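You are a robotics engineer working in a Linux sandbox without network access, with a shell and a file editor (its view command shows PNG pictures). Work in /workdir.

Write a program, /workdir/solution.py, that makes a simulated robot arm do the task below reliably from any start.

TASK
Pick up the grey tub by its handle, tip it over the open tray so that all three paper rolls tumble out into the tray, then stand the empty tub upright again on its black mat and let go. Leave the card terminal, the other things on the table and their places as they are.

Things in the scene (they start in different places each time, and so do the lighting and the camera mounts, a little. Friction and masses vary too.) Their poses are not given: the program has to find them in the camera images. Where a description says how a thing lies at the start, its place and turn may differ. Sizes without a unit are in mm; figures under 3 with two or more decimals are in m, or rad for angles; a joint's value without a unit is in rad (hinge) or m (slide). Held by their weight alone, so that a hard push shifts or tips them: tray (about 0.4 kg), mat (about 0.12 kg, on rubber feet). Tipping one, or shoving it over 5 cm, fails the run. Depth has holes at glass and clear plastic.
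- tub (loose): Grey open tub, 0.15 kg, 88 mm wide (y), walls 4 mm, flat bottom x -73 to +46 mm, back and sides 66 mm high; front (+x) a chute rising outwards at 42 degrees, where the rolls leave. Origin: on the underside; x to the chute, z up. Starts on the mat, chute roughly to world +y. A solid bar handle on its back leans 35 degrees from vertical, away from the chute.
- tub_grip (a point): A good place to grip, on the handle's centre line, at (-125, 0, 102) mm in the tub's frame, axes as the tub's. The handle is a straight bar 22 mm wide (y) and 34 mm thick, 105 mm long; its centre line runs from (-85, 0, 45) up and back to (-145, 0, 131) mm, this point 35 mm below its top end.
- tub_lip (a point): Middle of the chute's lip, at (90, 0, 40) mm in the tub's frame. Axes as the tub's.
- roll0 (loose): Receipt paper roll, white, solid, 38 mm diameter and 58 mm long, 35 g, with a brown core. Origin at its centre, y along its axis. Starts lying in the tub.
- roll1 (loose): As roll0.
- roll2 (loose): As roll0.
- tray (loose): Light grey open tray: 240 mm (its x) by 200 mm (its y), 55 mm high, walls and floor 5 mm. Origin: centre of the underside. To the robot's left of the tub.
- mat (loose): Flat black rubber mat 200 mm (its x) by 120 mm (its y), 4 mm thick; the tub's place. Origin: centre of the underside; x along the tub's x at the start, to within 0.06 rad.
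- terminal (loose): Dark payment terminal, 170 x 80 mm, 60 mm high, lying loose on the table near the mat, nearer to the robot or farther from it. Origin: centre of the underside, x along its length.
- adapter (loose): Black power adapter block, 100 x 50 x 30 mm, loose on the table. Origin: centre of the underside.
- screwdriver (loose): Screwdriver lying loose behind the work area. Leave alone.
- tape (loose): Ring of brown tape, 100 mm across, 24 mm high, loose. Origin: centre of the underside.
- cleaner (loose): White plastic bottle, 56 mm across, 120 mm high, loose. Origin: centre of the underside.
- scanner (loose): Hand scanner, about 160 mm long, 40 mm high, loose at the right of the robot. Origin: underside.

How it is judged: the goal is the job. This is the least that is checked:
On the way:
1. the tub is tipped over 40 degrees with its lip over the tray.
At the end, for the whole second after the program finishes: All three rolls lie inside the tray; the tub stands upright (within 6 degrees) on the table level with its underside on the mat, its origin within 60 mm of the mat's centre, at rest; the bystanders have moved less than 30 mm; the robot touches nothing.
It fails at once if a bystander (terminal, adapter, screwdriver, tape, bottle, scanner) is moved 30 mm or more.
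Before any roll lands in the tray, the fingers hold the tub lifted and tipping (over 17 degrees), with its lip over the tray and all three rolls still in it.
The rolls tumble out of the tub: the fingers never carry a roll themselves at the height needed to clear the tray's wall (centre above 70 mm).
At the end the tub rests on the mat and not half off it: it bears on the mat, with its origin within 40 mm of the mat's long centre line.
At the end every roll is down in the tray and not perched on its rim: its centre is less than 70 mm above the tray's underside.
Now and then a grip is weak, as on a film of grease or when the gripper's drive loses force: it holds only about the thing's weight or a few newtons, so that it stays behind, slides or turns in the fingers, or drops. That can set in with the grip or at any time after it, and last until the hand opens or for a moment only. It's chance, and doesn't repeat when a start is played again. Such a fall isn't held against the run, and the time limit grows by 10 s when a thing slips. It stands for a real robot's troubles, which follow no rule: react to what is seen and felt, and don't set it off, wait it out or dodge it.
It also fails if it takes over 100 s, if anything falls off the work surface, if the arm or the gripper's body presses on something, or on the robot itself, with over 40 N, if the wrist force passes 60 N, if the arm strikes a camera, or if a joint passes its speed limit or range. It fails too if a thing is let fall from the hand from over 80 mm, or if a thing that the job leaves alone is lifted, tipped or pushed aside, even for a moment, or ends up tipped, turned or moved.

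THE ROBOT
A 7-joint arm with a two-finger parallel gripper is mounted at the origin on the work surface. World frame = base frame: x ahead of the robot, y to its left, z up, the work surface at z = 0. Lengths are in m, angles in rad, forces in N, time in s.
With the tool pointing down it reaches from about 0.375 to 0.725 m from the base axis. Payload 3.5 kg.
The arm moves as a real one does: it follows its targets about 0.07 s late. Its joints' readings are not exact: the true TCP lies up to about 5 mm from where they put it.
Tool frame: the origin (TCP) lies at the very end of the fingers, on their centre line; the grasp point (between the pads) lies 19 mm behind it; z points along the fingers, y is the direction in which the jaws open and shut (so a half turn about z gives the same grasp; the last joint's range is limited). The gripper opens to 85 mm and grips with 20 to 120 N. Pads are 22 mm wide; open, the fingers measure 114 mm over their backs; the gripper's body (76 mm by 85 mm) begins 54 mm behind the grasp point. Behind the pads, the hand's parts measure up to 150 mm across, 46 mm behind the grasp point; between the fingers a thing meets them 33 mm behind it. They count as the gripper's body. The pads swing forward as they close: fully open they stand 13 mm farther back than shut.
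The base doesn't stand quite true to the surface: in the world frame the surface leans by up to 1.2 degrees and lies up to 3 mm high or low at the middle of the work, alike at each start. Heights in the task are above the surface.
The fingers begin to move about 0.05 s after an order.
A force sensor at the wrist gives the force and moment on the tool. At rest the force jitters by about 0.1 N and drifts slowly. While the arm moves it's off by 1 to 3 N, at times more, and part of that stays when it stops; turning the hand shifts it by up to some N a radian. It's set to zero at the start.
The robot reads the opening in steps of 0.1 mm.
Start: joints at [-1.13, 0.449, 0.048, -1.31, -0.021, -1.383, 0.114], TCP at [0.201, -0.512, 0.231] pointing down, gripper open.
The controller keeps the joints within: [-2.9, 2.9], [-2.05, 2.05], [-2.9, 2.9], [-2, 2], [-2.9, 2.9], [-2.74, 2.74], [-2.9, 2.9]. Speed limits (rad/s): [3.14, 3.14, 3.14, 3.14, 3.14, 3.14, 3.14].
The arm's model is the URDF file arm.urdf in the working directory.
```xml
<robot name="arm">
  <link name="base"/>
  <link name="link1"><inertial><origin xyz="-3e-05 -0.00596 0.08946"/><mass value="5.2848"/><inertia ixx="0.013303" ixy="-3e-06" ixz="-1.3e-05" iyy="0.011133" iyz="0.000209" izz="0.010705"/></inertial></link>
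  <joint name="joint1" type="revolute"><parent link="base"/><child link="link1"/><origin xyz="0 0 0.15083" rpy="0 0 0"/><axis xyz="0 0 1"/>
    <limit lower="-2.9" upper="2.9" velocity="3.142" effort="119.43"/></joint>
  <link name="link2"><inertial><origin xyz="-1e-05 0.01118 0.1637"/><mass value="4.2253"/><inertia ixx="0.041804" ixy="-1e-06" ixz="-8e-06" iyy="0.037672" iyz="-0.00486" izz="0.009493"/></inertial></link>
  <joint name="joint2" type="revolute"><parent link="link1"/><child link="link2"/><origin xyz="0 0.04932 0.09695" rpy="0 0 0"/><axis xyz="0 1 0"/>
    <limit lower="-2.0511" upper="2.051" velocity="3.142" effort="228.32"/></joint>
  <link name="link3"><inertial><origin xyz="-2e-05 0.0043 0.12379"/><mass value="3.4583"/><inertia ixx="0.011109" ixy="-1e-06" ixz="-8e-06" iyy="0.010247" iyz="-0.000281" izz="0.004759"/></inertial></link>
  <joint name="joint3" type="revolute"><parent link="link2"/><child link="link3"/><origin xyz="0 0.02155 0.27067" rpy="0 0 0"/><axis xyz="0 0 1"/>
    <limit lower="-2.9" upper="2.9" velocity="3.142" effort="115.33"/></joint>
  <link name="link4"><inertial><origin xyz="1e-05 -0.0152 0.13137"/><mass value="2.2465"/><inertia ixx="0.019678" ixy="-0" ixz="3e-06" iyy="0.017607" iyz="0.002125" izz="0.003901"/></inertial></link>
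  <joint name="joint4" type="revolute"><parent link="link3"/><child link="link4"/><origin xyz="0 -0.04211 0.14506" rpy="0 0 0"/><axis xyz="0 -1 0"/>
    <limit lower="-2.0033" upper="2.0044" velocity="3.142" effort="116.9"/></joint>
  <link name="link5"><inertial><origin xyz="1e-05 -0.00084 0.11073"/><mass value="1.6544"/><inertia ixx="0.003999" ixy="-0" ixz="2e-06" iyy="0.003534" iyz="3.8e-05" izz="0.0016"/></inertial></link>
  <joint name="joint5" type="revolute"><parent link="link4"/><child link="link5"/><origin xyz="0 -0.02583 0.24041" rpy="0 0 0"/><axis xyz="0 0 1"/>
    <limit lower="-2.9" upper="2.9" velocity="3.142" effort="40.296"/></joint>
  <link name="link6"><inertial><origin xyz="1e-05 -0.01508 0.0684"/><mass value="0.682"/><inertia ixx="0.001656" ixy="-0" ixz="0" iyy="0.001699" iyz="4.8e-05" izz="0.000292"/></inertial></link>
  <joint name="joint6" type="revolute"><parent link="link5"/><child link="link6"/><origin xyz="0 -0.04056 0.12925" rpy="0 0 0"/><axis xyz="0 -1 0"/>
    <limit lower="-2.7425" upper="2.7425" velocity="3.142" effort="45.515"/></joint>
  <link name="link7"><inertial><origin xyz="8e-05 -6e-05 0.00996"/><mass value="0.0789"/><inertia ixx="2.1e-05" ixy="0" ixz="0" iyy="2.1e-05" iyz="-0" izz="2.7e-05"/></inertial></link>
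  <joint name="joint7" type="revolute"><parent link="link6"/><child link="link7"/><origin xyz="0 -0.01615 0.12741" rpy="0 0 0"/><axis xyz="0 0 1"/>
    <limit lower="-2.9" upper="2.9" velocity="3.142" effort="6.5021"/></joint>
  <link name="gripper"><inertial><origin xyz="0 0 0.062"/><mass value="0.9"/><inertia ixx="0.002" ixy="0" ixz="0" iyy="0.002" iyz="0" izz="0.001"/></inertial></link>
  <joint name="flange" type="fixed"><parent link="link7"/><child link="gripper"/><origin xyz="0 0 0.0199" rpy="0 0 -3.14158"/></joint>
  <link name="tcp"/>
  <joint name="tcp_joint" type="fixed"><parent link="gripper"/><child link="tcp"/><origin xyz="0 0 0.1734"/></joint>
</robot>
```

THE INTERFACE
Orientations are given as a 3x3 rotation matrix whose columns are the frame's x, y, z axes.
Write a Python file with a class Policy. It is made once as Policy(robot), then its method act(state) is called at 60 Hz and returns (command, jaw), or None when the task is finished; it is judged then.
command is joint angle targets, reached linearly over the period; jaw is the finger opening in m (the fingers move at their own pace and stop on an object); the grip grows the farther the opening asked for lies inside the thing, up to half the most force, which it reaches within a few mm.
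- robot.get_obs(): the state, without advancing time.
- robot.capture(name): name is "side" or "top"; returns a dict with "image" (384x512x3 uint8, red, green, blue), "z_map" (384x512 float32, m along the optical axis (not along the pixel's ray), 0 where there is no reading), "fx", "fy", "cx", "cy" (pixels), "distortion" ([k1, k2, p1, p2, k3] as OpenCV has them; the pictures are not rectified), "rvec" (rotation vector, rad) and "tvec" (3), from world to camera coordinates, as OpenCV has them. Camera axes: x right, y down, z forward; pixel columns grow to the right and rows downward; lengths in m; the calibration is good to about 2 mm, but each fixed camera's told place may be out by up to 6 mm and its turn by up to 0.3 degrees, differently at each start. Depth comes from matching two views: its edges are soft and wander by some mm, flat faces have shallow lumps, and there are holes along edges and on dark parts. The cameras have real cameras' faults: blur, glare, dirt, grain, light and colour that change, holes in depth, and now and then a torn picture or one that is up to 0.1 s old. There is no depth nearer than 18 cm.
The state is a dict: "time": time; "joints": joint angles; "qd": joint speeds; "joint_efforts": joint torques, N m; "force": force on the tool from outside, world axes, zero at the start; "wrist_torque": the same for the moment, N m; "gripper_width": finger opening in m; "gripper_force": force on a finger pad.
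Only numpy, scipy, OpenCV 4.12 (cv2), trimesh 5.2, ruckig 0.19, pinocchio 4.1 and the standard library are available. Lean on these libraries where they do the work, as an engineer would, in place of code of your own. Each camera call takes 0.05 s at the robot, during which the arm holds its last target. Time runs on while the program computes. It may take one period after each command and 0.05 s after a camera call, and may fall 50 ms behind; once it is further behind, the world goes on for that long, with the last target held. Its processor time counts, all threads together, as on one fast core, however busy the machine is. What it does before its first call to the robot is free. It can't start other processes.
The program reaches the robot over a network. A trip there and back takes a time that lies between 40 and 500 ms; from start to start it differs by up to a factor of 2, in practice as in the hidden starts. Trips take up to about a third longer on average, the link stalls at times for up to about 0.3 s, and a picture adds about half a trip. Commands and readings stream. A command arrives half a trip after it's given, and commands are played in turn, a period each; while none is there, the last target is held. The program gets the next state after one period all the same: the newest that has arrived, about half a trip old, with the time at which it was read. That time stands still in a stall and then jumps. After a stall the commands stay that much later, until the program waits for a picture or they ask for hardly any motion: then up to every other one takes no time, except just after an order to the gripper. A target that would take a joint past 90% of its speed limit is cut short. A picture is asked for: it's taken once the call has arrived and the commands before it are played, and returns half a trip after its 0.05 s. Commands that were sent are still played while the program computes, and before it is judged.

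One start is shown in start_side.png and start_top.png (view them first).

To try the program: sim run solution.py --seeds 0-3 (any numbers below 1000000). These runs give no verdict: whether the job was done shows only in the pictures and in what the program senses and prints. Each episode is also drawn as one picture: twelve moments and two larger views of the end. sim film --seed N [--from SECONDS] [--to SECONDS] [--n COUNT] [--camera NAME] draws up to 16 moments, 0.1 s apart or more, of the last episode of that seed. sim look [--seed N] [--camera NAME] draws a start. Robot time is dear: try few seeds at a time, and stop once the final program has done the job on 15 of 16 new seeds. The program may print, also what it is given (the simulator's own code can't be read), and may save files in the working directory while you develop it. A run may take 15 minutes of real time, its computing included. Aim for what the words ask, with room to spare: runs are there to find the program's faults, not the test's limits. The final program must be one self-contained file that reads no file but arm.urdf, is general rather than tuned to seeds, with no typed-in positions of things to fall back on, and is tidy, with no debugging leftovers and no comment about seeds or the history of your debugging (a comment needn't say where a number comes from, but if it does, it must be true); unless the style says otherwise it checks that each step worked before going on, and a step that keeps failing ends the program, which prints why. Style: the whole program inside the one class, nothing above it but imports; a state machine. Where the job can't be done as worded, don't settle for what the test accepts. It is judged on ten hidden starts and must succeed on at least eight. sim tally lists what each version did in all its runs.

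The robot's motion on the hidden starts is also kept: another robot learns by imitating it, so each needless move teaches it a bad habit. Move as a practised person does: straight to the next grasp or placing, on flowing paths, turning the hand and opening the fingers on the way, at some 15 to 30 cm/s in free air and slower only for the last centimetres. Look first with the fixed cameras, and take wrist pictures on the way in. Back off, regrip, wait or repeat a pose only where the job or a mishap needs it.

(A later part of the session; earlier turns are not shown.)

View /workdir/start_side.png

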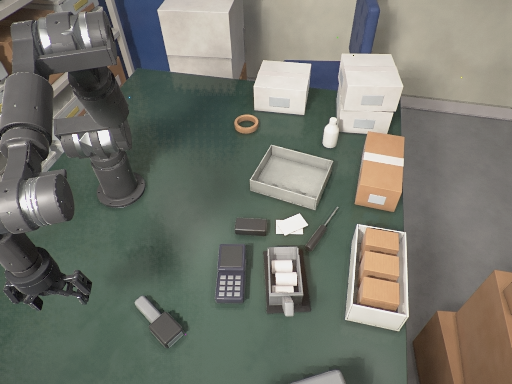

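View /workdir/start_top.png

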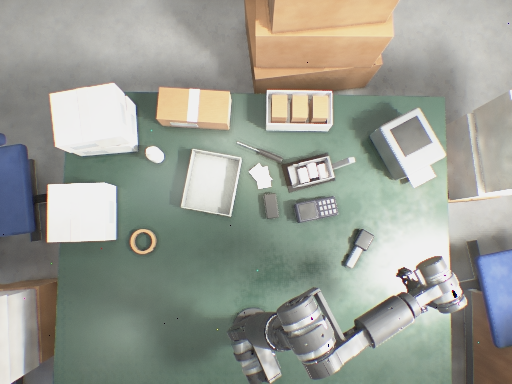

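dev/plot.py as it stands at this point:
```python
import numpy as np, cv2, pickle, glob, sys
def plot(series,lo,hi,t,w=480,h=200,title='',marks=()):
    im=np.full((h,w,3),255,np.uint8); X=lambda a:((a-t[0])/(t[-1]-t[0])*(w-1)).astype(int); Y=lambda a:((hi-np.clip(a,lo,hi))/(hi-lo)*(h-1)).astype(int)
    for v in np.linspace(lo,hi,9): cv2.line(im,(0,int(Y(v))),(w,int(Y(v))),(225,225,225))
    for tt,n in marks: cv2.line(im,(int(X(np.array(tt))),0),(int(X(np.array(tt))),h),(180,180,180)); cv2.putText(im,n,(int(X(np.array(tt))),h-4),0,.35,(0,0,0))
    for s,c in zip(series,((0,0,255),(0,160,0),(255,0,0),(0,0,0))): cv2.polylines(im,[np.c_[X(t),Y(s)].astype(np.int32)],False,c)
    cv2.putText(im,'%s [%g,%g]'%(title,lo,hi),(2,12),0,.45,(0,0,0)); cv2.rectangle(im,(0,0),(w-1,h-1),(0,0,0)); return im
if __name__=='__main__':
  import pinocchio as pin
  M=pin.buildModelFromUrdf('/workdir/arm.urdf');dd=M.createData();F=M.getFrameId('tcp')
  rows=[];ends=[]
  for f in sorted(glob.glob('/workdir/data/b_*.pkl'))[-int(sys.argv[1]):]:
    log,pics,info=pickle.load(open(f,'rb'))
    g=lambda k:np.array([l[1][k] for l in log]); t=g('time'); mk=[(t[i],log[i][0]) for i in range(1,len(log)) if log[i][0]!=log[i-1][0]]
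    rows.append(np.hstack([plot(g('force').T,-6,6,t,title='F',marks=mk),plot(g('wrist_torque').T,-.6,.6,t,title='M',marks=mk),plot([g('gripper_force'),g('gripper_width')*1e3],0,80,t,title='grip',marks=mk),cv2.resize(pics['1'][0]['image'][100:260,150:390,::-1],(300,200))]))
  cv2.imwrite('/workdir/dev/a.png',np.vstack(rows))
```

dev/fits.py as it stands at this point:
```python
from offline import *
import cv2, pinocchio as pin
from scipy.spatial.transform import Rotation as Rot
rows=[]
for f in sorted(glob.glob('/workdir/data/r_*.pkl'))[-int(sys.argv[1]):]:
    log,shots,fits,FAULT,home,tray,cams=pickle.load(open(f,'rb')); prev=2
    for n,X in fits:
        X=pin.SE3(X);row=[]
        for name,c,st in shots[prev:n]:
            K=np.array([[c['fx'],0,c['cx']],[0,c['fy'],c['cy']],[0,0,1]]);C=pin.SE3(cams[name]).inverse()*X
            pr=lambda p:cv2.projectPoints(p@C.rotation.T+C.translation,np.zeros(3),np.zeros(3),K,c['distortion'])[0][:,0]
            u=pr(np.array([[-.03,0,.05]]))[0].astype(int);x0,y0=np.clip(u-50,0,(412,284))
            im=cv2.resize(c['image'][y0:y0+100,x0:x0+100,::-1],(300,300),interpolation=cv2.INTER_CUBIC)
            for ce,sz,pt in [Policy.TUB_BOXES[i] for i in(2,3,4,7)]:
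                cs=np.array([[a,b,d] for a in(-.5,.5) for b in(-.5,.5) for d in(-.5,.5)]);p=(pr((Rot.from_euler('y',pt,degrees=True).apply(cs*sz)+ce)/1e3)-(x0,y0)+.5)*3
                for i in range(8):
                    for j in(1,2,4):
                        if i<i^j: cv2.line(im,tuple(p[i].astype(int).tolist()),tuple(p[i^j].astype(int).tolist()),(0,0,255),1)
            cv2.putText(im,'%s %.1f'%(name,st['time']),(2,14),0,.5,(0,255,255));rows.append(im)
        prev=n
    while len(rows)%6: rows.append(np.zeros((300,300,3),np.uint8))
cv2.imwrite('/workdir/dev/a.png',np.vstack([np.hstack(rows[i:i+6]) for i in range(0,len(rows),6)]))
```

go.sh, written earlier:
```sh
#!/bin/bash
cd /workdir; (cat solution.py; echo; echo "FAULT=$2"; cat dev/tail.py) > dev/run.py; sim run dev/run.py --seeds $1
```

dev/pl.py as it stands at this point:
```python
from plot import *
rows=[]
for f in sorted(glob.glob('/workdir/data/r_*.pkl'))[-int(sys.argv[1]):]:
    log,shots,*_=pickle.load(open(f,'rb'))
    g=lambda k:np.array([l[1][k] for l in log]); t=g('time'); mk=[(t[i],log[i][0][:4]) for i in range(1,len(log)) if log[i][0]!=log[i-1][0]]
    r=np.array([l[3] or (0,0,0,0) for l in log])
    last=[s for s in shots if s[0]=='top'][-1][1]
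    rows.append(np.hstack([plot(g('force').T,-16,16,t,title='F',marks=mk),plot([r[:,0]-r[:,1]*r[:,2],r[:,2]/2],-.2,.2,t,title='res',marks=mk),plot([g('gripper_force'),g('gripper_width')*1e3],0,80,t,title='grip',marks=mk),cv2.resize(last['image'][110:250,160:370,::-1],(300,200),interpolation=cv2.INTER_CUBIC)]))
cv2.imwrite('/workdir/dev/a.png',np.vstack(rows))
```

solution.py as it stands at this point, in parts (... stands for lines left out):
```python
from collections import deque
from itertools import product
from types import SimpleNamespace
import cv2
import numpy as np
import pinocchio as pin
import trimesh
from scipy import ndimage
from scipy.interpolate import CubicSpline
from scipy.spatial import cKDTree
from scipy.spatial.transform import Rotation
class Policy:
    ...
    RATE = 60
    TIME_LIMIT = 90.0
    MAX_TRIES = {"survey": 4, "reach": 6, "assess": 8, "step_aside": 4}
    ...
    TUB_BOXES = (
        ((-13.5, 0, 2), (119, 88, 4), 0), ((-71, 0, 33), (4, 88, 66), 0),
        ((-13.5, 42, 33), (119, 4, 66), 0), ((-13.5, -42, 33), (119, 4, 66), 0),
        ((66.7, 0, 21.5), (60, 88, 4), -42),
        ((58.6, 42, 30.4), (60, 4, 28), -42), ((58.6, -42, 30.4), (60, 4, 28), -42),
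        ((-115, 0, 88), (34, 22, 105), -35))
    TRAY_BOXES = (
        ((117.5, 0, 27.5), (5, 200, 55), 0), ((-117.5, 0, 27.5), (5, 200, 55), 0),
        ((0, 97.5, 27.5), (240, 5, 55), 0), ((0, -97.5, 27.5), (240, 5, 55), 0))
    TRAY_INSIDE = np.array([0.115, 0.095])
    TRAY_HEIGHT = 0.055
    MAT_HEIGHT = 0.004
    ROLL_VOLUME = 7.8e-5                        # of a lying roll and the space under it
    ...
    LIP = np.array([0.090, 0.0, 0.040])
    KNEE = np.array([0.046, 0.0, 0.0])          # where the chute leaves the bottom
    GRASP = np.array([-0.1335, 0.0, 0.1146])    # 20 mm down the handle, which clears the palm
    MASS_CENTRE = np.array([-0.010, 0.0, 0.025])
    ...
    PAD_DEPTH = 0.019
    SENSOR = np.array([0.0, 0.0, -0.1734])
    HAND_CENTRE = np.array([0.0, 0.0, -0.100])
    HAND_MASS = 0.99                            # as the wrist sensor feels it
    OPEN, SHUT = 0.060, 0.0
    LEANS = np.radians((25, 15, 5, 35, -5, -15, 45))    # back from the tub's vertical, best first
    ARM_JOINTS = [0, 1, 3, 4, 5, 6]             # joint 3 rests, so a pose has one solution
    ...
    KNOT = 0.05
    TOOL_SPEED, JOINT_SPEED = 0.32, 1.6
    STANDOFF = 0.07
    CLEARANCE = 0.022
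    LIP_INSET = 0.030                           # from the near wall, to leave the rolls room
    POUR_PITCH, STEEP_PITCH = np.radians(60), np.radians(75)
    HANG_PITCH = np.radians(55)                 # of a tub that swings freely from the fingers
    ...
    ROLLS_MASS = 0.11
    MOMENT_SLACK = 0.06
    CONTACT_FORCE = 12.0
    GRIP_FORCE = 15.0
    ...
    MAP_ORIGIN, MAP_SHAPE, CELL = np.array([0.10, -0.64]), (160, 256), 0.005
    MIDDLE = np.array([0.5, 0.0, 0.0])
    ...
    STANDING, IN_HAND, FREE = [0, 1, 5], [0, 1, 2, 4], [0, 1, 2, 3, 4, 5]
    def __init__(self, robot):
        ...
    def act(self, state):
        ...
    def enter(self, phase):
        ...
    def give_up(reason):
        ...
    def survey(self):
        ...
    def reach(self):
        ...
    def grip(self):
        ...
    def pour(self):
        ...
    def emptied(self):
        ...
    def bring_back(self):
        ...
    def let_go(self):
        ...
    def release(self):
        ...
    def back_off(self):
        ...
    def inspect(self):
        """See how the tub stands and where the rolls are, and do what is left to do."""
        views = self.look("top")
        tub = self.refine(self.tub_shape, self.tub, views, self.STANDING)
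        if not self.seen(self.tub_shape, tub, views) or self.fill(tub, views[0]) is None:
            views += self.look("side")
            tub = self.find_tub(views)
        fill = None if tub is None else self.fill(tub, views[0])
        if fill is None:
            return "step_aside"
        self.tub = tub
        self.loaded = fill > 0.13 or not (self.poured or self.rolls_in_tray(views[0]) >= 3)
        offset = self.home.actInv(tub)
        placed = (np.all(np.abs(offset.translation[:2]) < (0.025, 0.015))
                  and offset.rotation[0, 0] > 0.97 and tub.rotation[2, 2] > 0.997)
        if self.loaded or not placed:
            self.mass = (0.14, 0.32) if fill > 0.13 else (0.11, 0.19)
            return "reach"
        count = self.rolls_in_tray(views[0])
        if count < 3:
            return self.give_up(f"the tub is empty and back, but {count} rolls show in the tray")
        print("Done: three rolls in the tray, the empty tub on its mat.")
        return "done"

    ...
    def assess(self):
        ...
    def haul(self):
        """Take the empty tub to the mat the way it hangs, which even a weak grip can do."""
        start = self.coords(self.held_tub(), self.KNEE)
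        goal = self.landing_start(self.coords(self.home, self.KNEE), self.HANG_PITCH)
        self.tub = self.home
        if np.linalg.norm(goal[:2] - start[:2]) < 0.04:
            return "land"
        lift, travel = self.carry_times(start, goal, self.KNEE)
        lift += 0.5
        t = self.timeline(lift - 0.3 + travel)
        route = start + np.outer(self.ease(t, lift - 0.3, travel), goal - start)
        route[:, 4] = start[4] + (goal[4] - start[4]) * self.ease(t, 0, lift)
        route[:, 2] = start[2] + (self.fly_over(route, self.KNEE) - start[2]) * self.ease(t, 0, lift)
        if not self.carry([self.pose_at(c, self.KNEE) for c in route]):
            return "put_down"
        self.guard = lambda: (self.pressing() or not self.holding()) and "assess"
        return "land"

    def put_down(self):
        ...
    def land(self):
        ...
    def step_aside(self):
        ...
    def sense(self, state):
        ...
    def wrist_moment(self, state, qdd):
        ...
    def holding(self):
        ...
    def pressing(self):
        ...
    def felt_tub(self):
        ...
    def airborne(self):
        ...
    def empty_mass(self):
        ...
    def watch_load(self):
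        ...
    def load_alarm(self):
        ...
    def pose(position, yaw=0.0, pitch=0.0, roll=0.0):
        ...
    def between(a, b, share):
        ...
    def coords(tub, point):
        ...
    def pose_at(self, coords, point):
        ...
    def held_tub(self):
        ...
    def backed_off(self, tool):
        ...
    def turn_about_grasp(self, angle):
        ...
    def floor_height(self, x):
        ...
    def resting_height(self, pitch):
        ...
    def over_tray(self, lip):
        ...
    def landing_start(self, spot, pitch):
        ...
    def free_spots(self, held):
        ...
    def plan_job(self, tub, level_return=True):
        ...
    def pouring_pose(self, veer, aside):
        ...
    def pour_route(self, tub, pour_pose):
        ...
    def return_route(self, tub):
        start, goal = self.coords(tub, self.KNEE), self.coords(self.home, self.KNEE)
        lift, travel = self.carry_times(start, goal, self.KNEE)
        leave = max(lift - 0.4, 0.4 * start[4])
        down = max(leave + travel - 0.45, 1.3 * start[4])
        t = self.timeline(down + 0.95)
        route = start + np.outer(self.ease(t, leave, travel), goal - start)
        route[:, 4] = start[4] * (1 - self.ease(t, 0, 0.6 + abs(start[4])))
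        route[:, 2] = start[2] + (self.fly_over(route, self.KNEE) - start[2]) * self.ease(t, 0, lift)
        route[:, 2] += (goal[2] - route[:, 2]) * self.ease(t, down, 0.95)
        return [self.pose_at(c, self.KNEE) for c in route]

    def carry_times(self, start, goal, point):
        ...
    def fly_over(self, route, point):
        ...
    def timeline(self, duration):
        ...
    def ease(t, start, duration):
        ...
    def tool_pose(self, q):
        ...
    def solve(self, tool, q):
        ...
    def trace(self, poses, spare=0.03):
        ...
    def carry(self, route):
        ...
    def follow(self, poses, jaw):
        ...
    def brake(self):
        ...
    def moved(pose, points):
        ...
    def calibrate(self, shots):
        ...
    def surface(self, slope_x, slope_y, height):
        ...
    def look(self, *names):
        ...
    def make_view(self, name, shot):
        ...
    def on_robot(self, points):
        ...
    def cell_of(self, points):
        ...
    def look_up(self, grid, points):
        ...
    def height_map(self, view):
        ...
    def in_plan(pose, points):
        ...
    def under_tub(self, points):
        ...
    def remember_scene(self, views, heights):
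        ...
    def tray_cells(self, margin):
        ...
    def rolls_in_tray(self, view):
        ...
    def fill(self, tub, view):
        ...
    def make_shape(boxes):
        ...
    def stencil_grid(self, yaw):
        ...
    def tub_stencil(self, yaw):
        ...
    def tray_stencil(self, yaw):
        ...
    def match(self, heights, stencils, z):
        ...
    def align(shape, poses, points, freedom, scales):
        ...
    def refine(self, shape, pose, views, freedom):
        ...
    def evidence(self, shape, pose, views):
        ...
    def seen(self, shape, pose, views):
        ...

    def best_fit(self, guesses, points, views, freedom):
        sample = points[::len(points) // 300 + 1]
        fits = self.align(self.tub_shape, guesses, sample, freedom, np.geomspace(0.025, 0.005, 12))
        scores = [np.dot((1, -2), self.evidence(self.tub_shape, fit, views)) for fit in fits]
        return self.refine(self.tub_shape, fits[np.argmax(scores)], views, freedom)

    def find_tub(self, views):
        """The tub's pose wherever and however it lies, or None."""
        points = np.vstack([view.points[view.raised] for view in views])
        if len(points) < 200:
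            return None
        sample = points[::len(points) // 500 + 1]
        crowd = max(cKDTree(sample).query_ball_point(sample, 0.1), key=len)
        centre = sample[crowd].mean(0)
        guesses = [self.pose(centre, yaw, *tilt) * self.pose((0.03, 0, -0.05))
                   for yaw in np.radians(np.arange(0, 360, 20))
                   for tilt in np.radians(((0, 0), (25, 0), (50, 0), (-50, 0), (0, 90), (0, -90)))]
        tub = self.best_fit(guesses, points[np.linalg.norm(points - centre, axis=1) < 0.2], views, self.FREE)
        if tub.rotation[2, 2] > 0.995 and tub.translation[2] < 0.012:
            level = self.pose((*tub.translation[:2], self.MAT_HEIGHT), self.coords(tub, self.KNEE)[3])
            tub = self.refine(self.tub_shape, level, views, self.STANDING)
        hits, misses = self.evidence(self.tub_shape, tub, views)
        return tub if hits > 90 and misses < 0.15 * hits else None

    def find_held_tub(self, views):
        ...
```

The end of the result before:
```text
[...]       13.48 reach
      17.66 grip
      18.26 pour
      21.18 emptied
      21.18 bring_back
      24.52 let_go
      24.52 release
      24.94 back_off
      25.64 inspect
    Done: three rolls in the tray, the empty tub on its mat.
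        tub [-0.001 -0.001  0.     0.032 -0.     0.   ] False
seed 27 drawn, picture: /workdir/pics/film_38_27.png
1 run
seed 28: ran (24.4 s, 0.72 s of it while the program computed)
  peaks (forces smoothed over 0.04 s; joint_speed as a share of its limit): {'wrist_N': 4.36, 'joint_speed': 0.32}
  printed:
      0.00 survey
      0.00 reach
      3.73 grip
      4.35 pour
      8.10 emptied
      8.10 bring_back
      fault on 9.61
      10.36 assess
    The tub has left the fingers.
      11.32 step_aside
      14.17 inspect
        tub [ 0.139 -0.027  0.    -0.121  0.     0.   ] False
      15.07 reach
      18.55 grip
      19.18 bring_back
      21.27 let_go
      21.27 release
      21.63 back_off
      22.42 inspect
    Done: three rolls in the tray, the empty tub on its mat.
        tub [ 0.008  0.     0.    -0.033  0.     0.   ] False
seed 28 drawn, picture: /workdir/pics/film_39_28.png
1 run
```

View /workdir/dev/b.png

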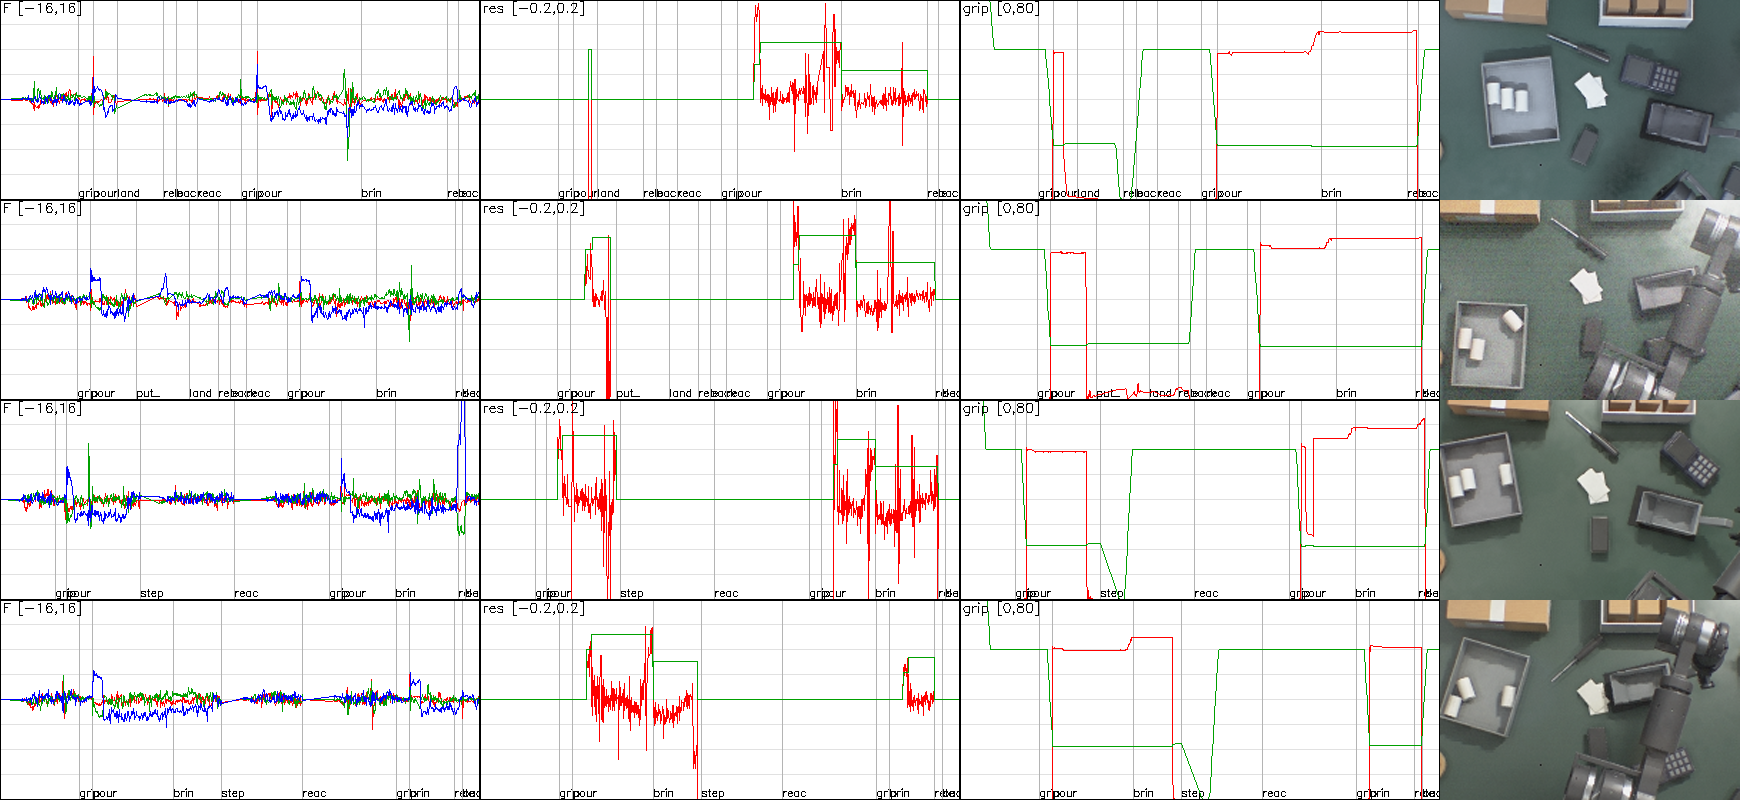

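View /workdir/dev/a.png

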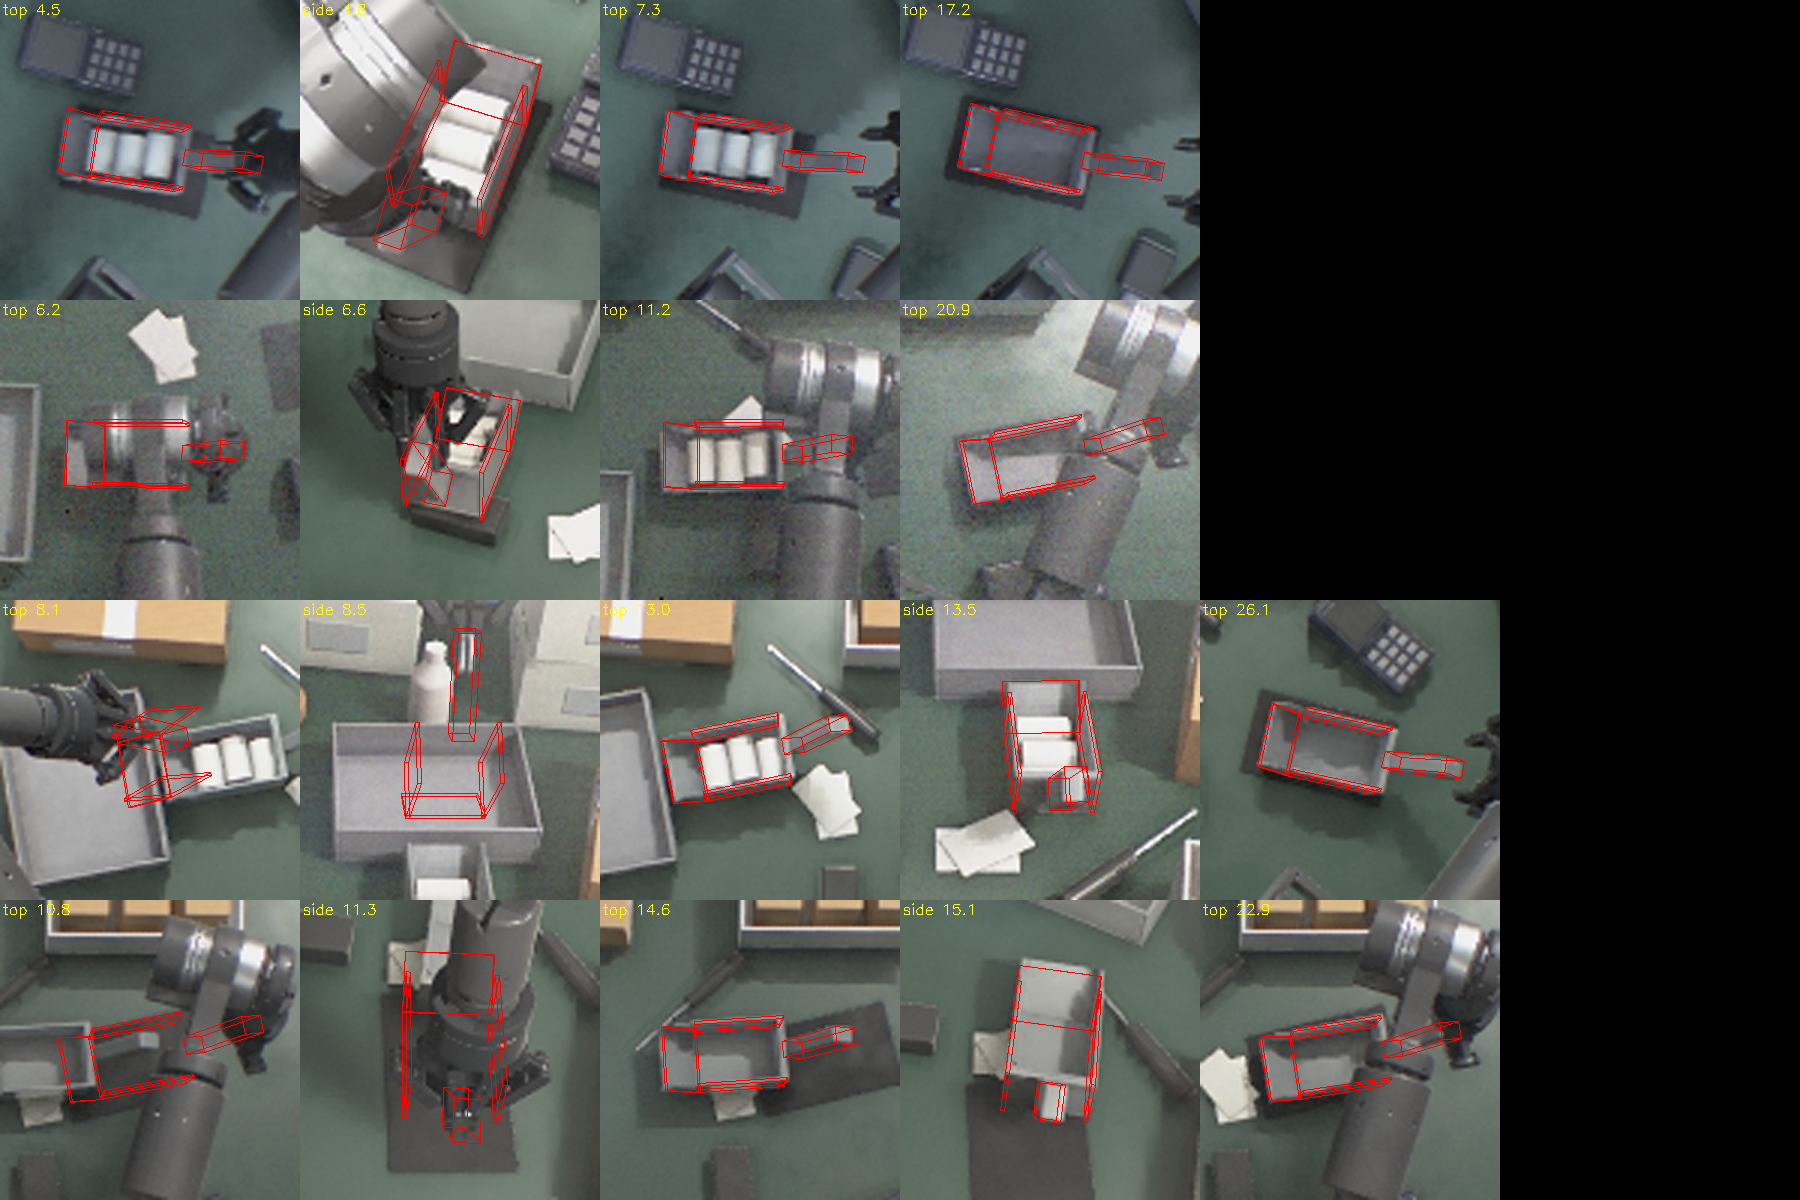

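```bash
cd /workdir; python3 - <<'E'
s=open('solution.py').read()
def sub(a,b,new):
    global s
    i=s.index(a);j=s.index(b,i);s=s[:i]+new+s[j:]
def rep(a,b):
    global s
    assert s.count(a)==1,(a,s.count(a)); s=s.replace(a,b)
rep('''        tub = self.refine(self.tub_shape, self.tub, views, self.STANDING)
''','''        tub = self.stand(self.tub, views)
''')
sub('        if tub.rotation[2, 2] > 0.995 and','        hits, misses = self.evidence(self.tub_shape, tub, views)','''        if tub.rotation[2, 2] > 0.995 and tub.translation[2] < 0.012:
            tub = self.stand(tub, views)
''')
rep('''    def find_tub(self, views):''','''    def stand(self, tub, views):
        """The fit of a tub that stands upright near a pose, on the mat or on the bare table."""
        on_mat = np.all(np.abs(self.in_plan(self.home, tub.translation)) < (0.1, 0.06))
        level = self.pose((*tub.translation[:2], self.MAT_HEIGHT * on_mat), self.coords(tub, self.KNEE)[3])
        return self.refine(self.tub_shape, level, views, self.STANDING)

    def find_tub(self, views):''')
rep('''        lift, travel = self.carry_times(start, goal, self.KNEE)
        leave =''','''        goal[2] += 0.003 if self.tries["assess"] else 0.0005    # a mishap leaves the hold less sure
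        lift, travel = self.carry_times(start, goal, self.KNEE)
        leave =''')
open('solution.py','w').write(s)
E
cat > dev/moved.py <<'E'
from plot import *
o=[]
for f in sorted(glob.glob('/workdir/data/r_*.pkl'))[-int(sys.argv[1]):]:
    log,shots,*_=pickle.load(open(f,'rb')); t=[s[1]['image'][95:255,150:390] for s in shots if s[0]=='top']
    a,b=[cv2.cvtColor(x,cv2.COLOR_RGB2GRAY).astype(float) for x in(t[0],t[-1])]; b*=np.median(a)/np.median(b)
    o.append(cv2.resize(np.clip(np.dstack([b,b,a]),0,255).astype(np.uint8),None,fx=2,fy=2,interpolation=cv2.INTER_CUBIC))
while len(o)%4:o.append(o[0]*0)
cv2.imwrite('/workdir/dev/c.png',np.vstack([np.hstack(o[i:i+4]) for i in range(0,len(o),4)]))
E
dev/go.sh 29 "('pour',1.0,99,22.03)"; dev/go.sh 30 "('pour',2.7,99,22.03)"; dev/go.sh 31 "('bring_back',0.0,99,22.06)";  dev/go.sh 32 "('bring_back',1.5,0.25,22.06)"; cd dev; python3 pl.py 4; cp a.png b.png; python3 moved.py 8; cd ..; python3 dev/fits.py 4
```

View /workdir/dev/b.png

View /workdir/dev/a.png

View /workdir/dev/c.png

```text
seed 29: ran (22.07 s, 0.38 s of it while the program computed)
  peaks (forces smoothed over 0.04 s; joint_speed as a share of its limit): {'wrist_N': 5.62, 'joint_speed': 0.38}
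  printed:
      0.00 survey
      0.00 reach
      3.17 grip
      3.84 pour
      fault on 4.90
      5.52 assess
    The tub is pitched 11 degrees; the grip is loose.
      6.47 put_down
      7.72 land
      8.88 let_go
      8.88 release
      9.55 back_off
      10.28 inspect
        tub [ 0.2    0.036 -0.004 -0.021  0.     0.   ] True
      10.82 reach
      12.03 grip
      12.73 pour
      15.94 emptied
      15.94 bring_back
      19.02 let_go
      19.02 release
      19.38 back_off
      20.08 inspect
    Done: three rolls in the tray, the empty tub on its mat.
        tub [ 0.     0.003  0.     0.027 -0.     0.   ] False
seed 29 drawn, picture: /workdir/pics/film_40_29.png
1 run
seed 30: ran (19.92 s, 0.62 s of it while the program computed)
  peaks (forces smoothed over 0.04 s; joint_speed as a share of its limit): {'wrist_N': 7.45, 'joint_speed': 0.39}
  printed:
      0.00 survey
      0.00 reach
      2.90 grip
      3.45 pour
      fault on 6.15
      7.03 assess
    The tub has left the fingers.
      7.67 step_aside
      10.81 inspect
        tub [ 0.148  0.113  0.042  0.482 -0.671 -0.014] False
      11.40 reach
      14.41 grip
      14.91 bring_back
      17.09 let_go
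      17.09 release
      17.38 back_off
      18.07 inspect
    Done: three rolls in the tray, the empty tub on its mat.
        tub [-0.001  0.002  0.     0.007 -0.     0.   ] False
seed 30 drawn, picture: /workdir/pics/film_41_30.png
1 run
seed 31: ran (23.88 s, 0.87 s of it while the program computed)
  peaks (forces smoothed over 0.04 s; joint_speed as a share of its limit): {'wrist_N': 5.7, 'joint_speed': 0.37}
  printed:
      0.00 survey
      0.00 reach
      3.05 grip
      3.60 pour
      4.42 assess
    The tub is pitched -2 degrees; the grip is firm.
      5.10 pour
      8.68 emptied
      8.68 bring_back
      fault on 8.68
      9.54 assess
    The tub has left the fingers.
      10.42 step_aside
      13.86 inspect
        tub [ 0.275  0.004  0.035 -0.332 -0.458 -0.073] False
      14.57 reach
      17.94 grip
      18.54 bring_back
      21.05 let_go
      21.05 release
      21.33 back_off
      22.07 inspect
    Done: three rolls in the tray, the empty tub on its mat.
        tub [-0.001 -0.002  0.     0.014 -0.     0.   ] False
seed 31 drawn, picture: /workdir/pics/film_42_31.png
1 run
seed 32: ran (16.65 s, 0.36 s of it while the program computed)
  peaks (forces smoothed over 0.04 s; joint_speed as a share of its limit): {'wrist_N': 6.47, 'joint_speed': 0.46}
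  printed:
      0.00 survey
      0.00 reach
      3.42 grip
      4.03 pour
      8.06 emptied
      8.06 bring_back
      fault on 9.50
      10.52 assess
    The tub is pitched -3 degrees; the grip is firm.
      11.64 bring_back
      13.54 let_go
      13.54 release
      13.96 back_off
      14.71 inspect
    Done: three rolls in the tray, the empty tub on its mat.
        tub [ 0.     0.001  0.     0.028 -0.     0.   ] False
seed 32 drawn, picture: /workdir/pics/film_43_32.png
1 run
```

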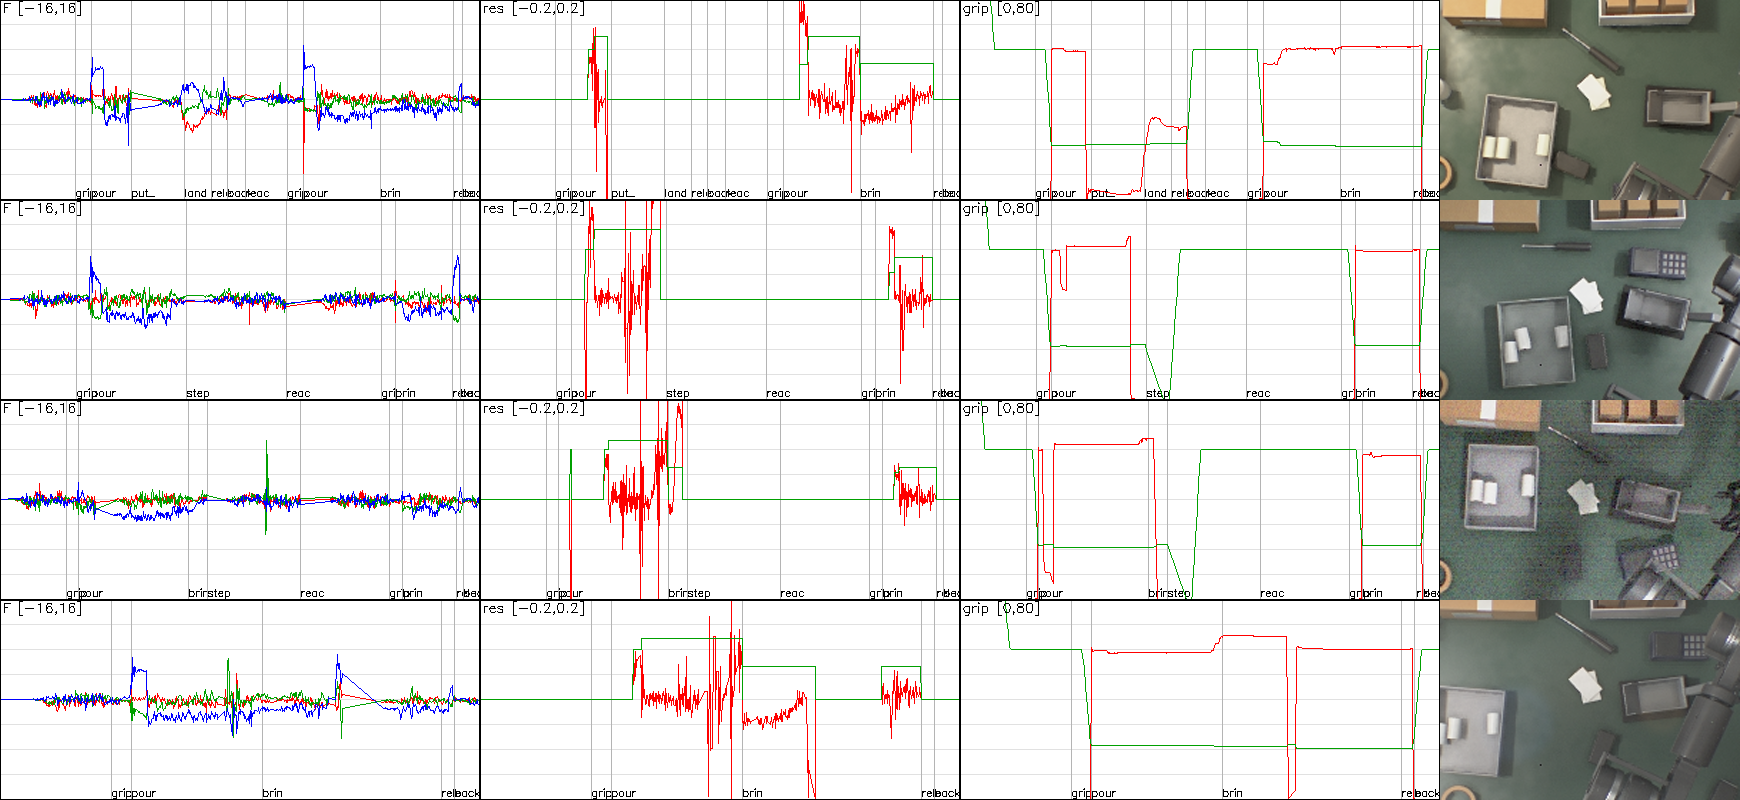

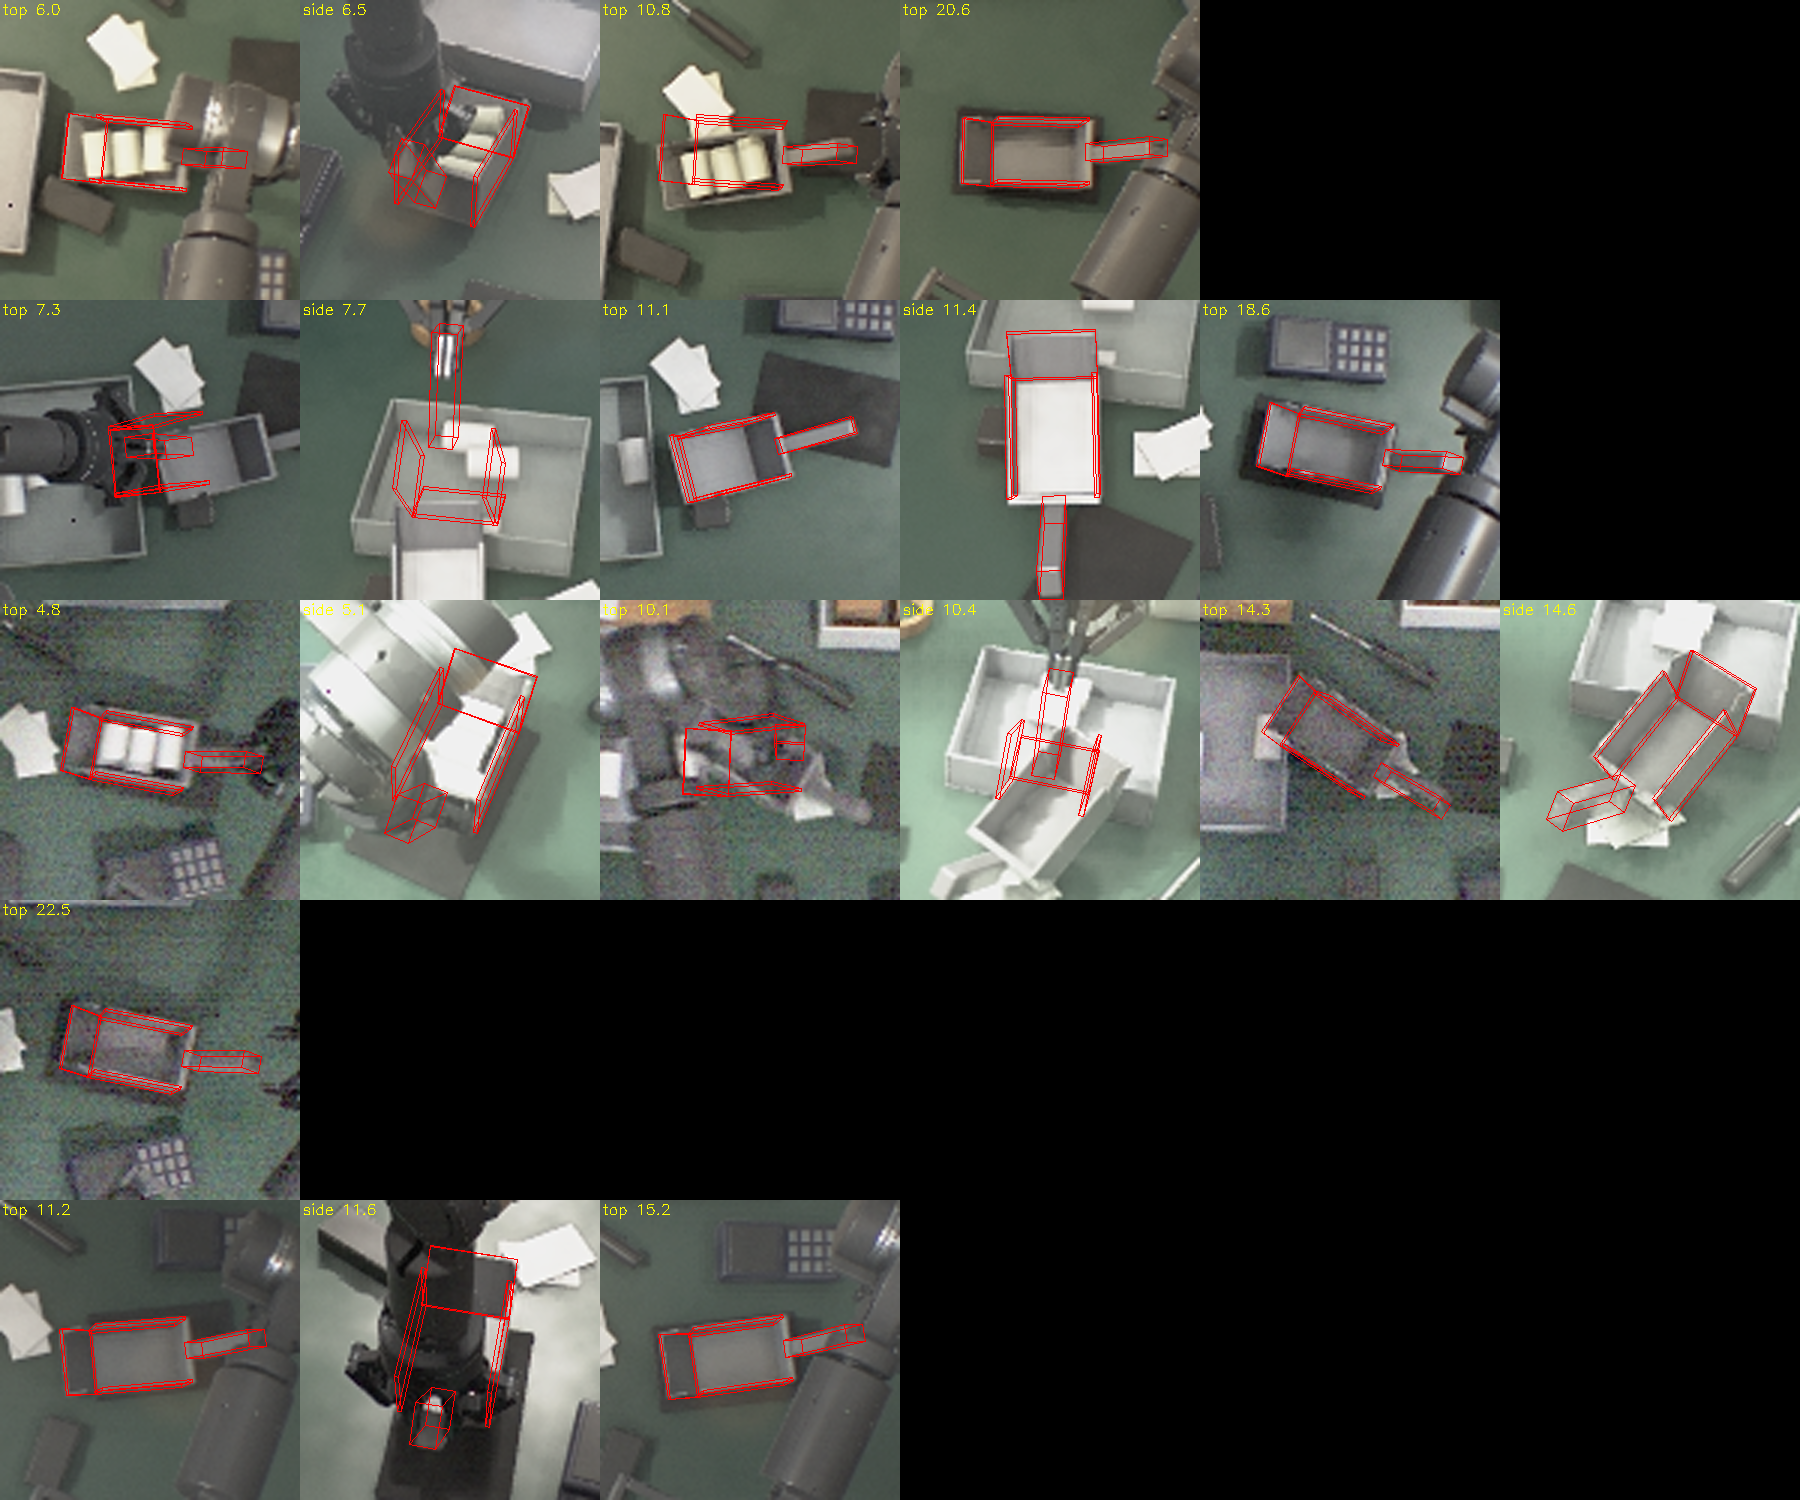

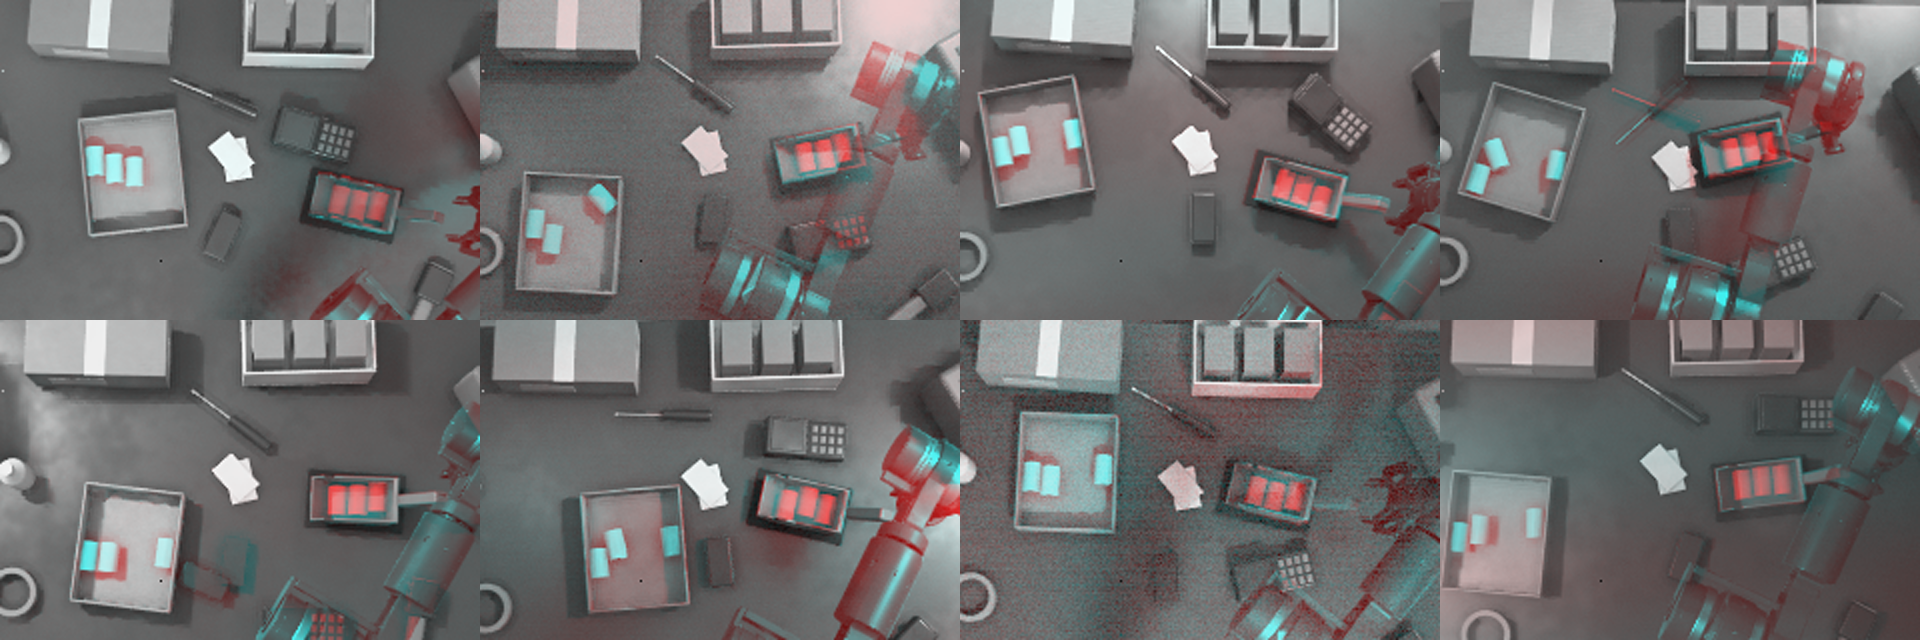

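```bash
cd /workdir/dev; cat > d.py <<'E'
from plot import *
fs=sorted(glob.glob('/workdir/data/r_*.pkl'));rows=[]
for k,(a,b) in ((-6,(17.8,20)),(-3,(3.0,5.2)),(-2,(3.2,5.4)),(-1,(3.6,5.8))):
    log=pickle.load(open(fs[k],'rb'))[0];log=[l for l in log if a<l[1]['time']<b]
    g=lambda k:np.array([l[1][k] for l in log]); t=g('time'); mk=[(t[i],log[i][0]) for i in range(1,len(log)) if log[i][0]!=log[i-1][0]]
    rows.append(np.hstack([plot(g('force').T,-8,8,t,title='F',marks=mk),plot(g('wrist_torque').T,-.8,.8,t,title='M',marks=mk),plot([g('gripper_force'),(g('gripper_width')*1e3-20)*20],0,80,t,title='grip',marks=mk),plot(g('qd').T[[0,1,3]],-.6,.6,t,w=300)]))
cv2.imwrite('a.png',np.vstack(rows))
E
python3 d.py
```

View /workdir/dev/a.png

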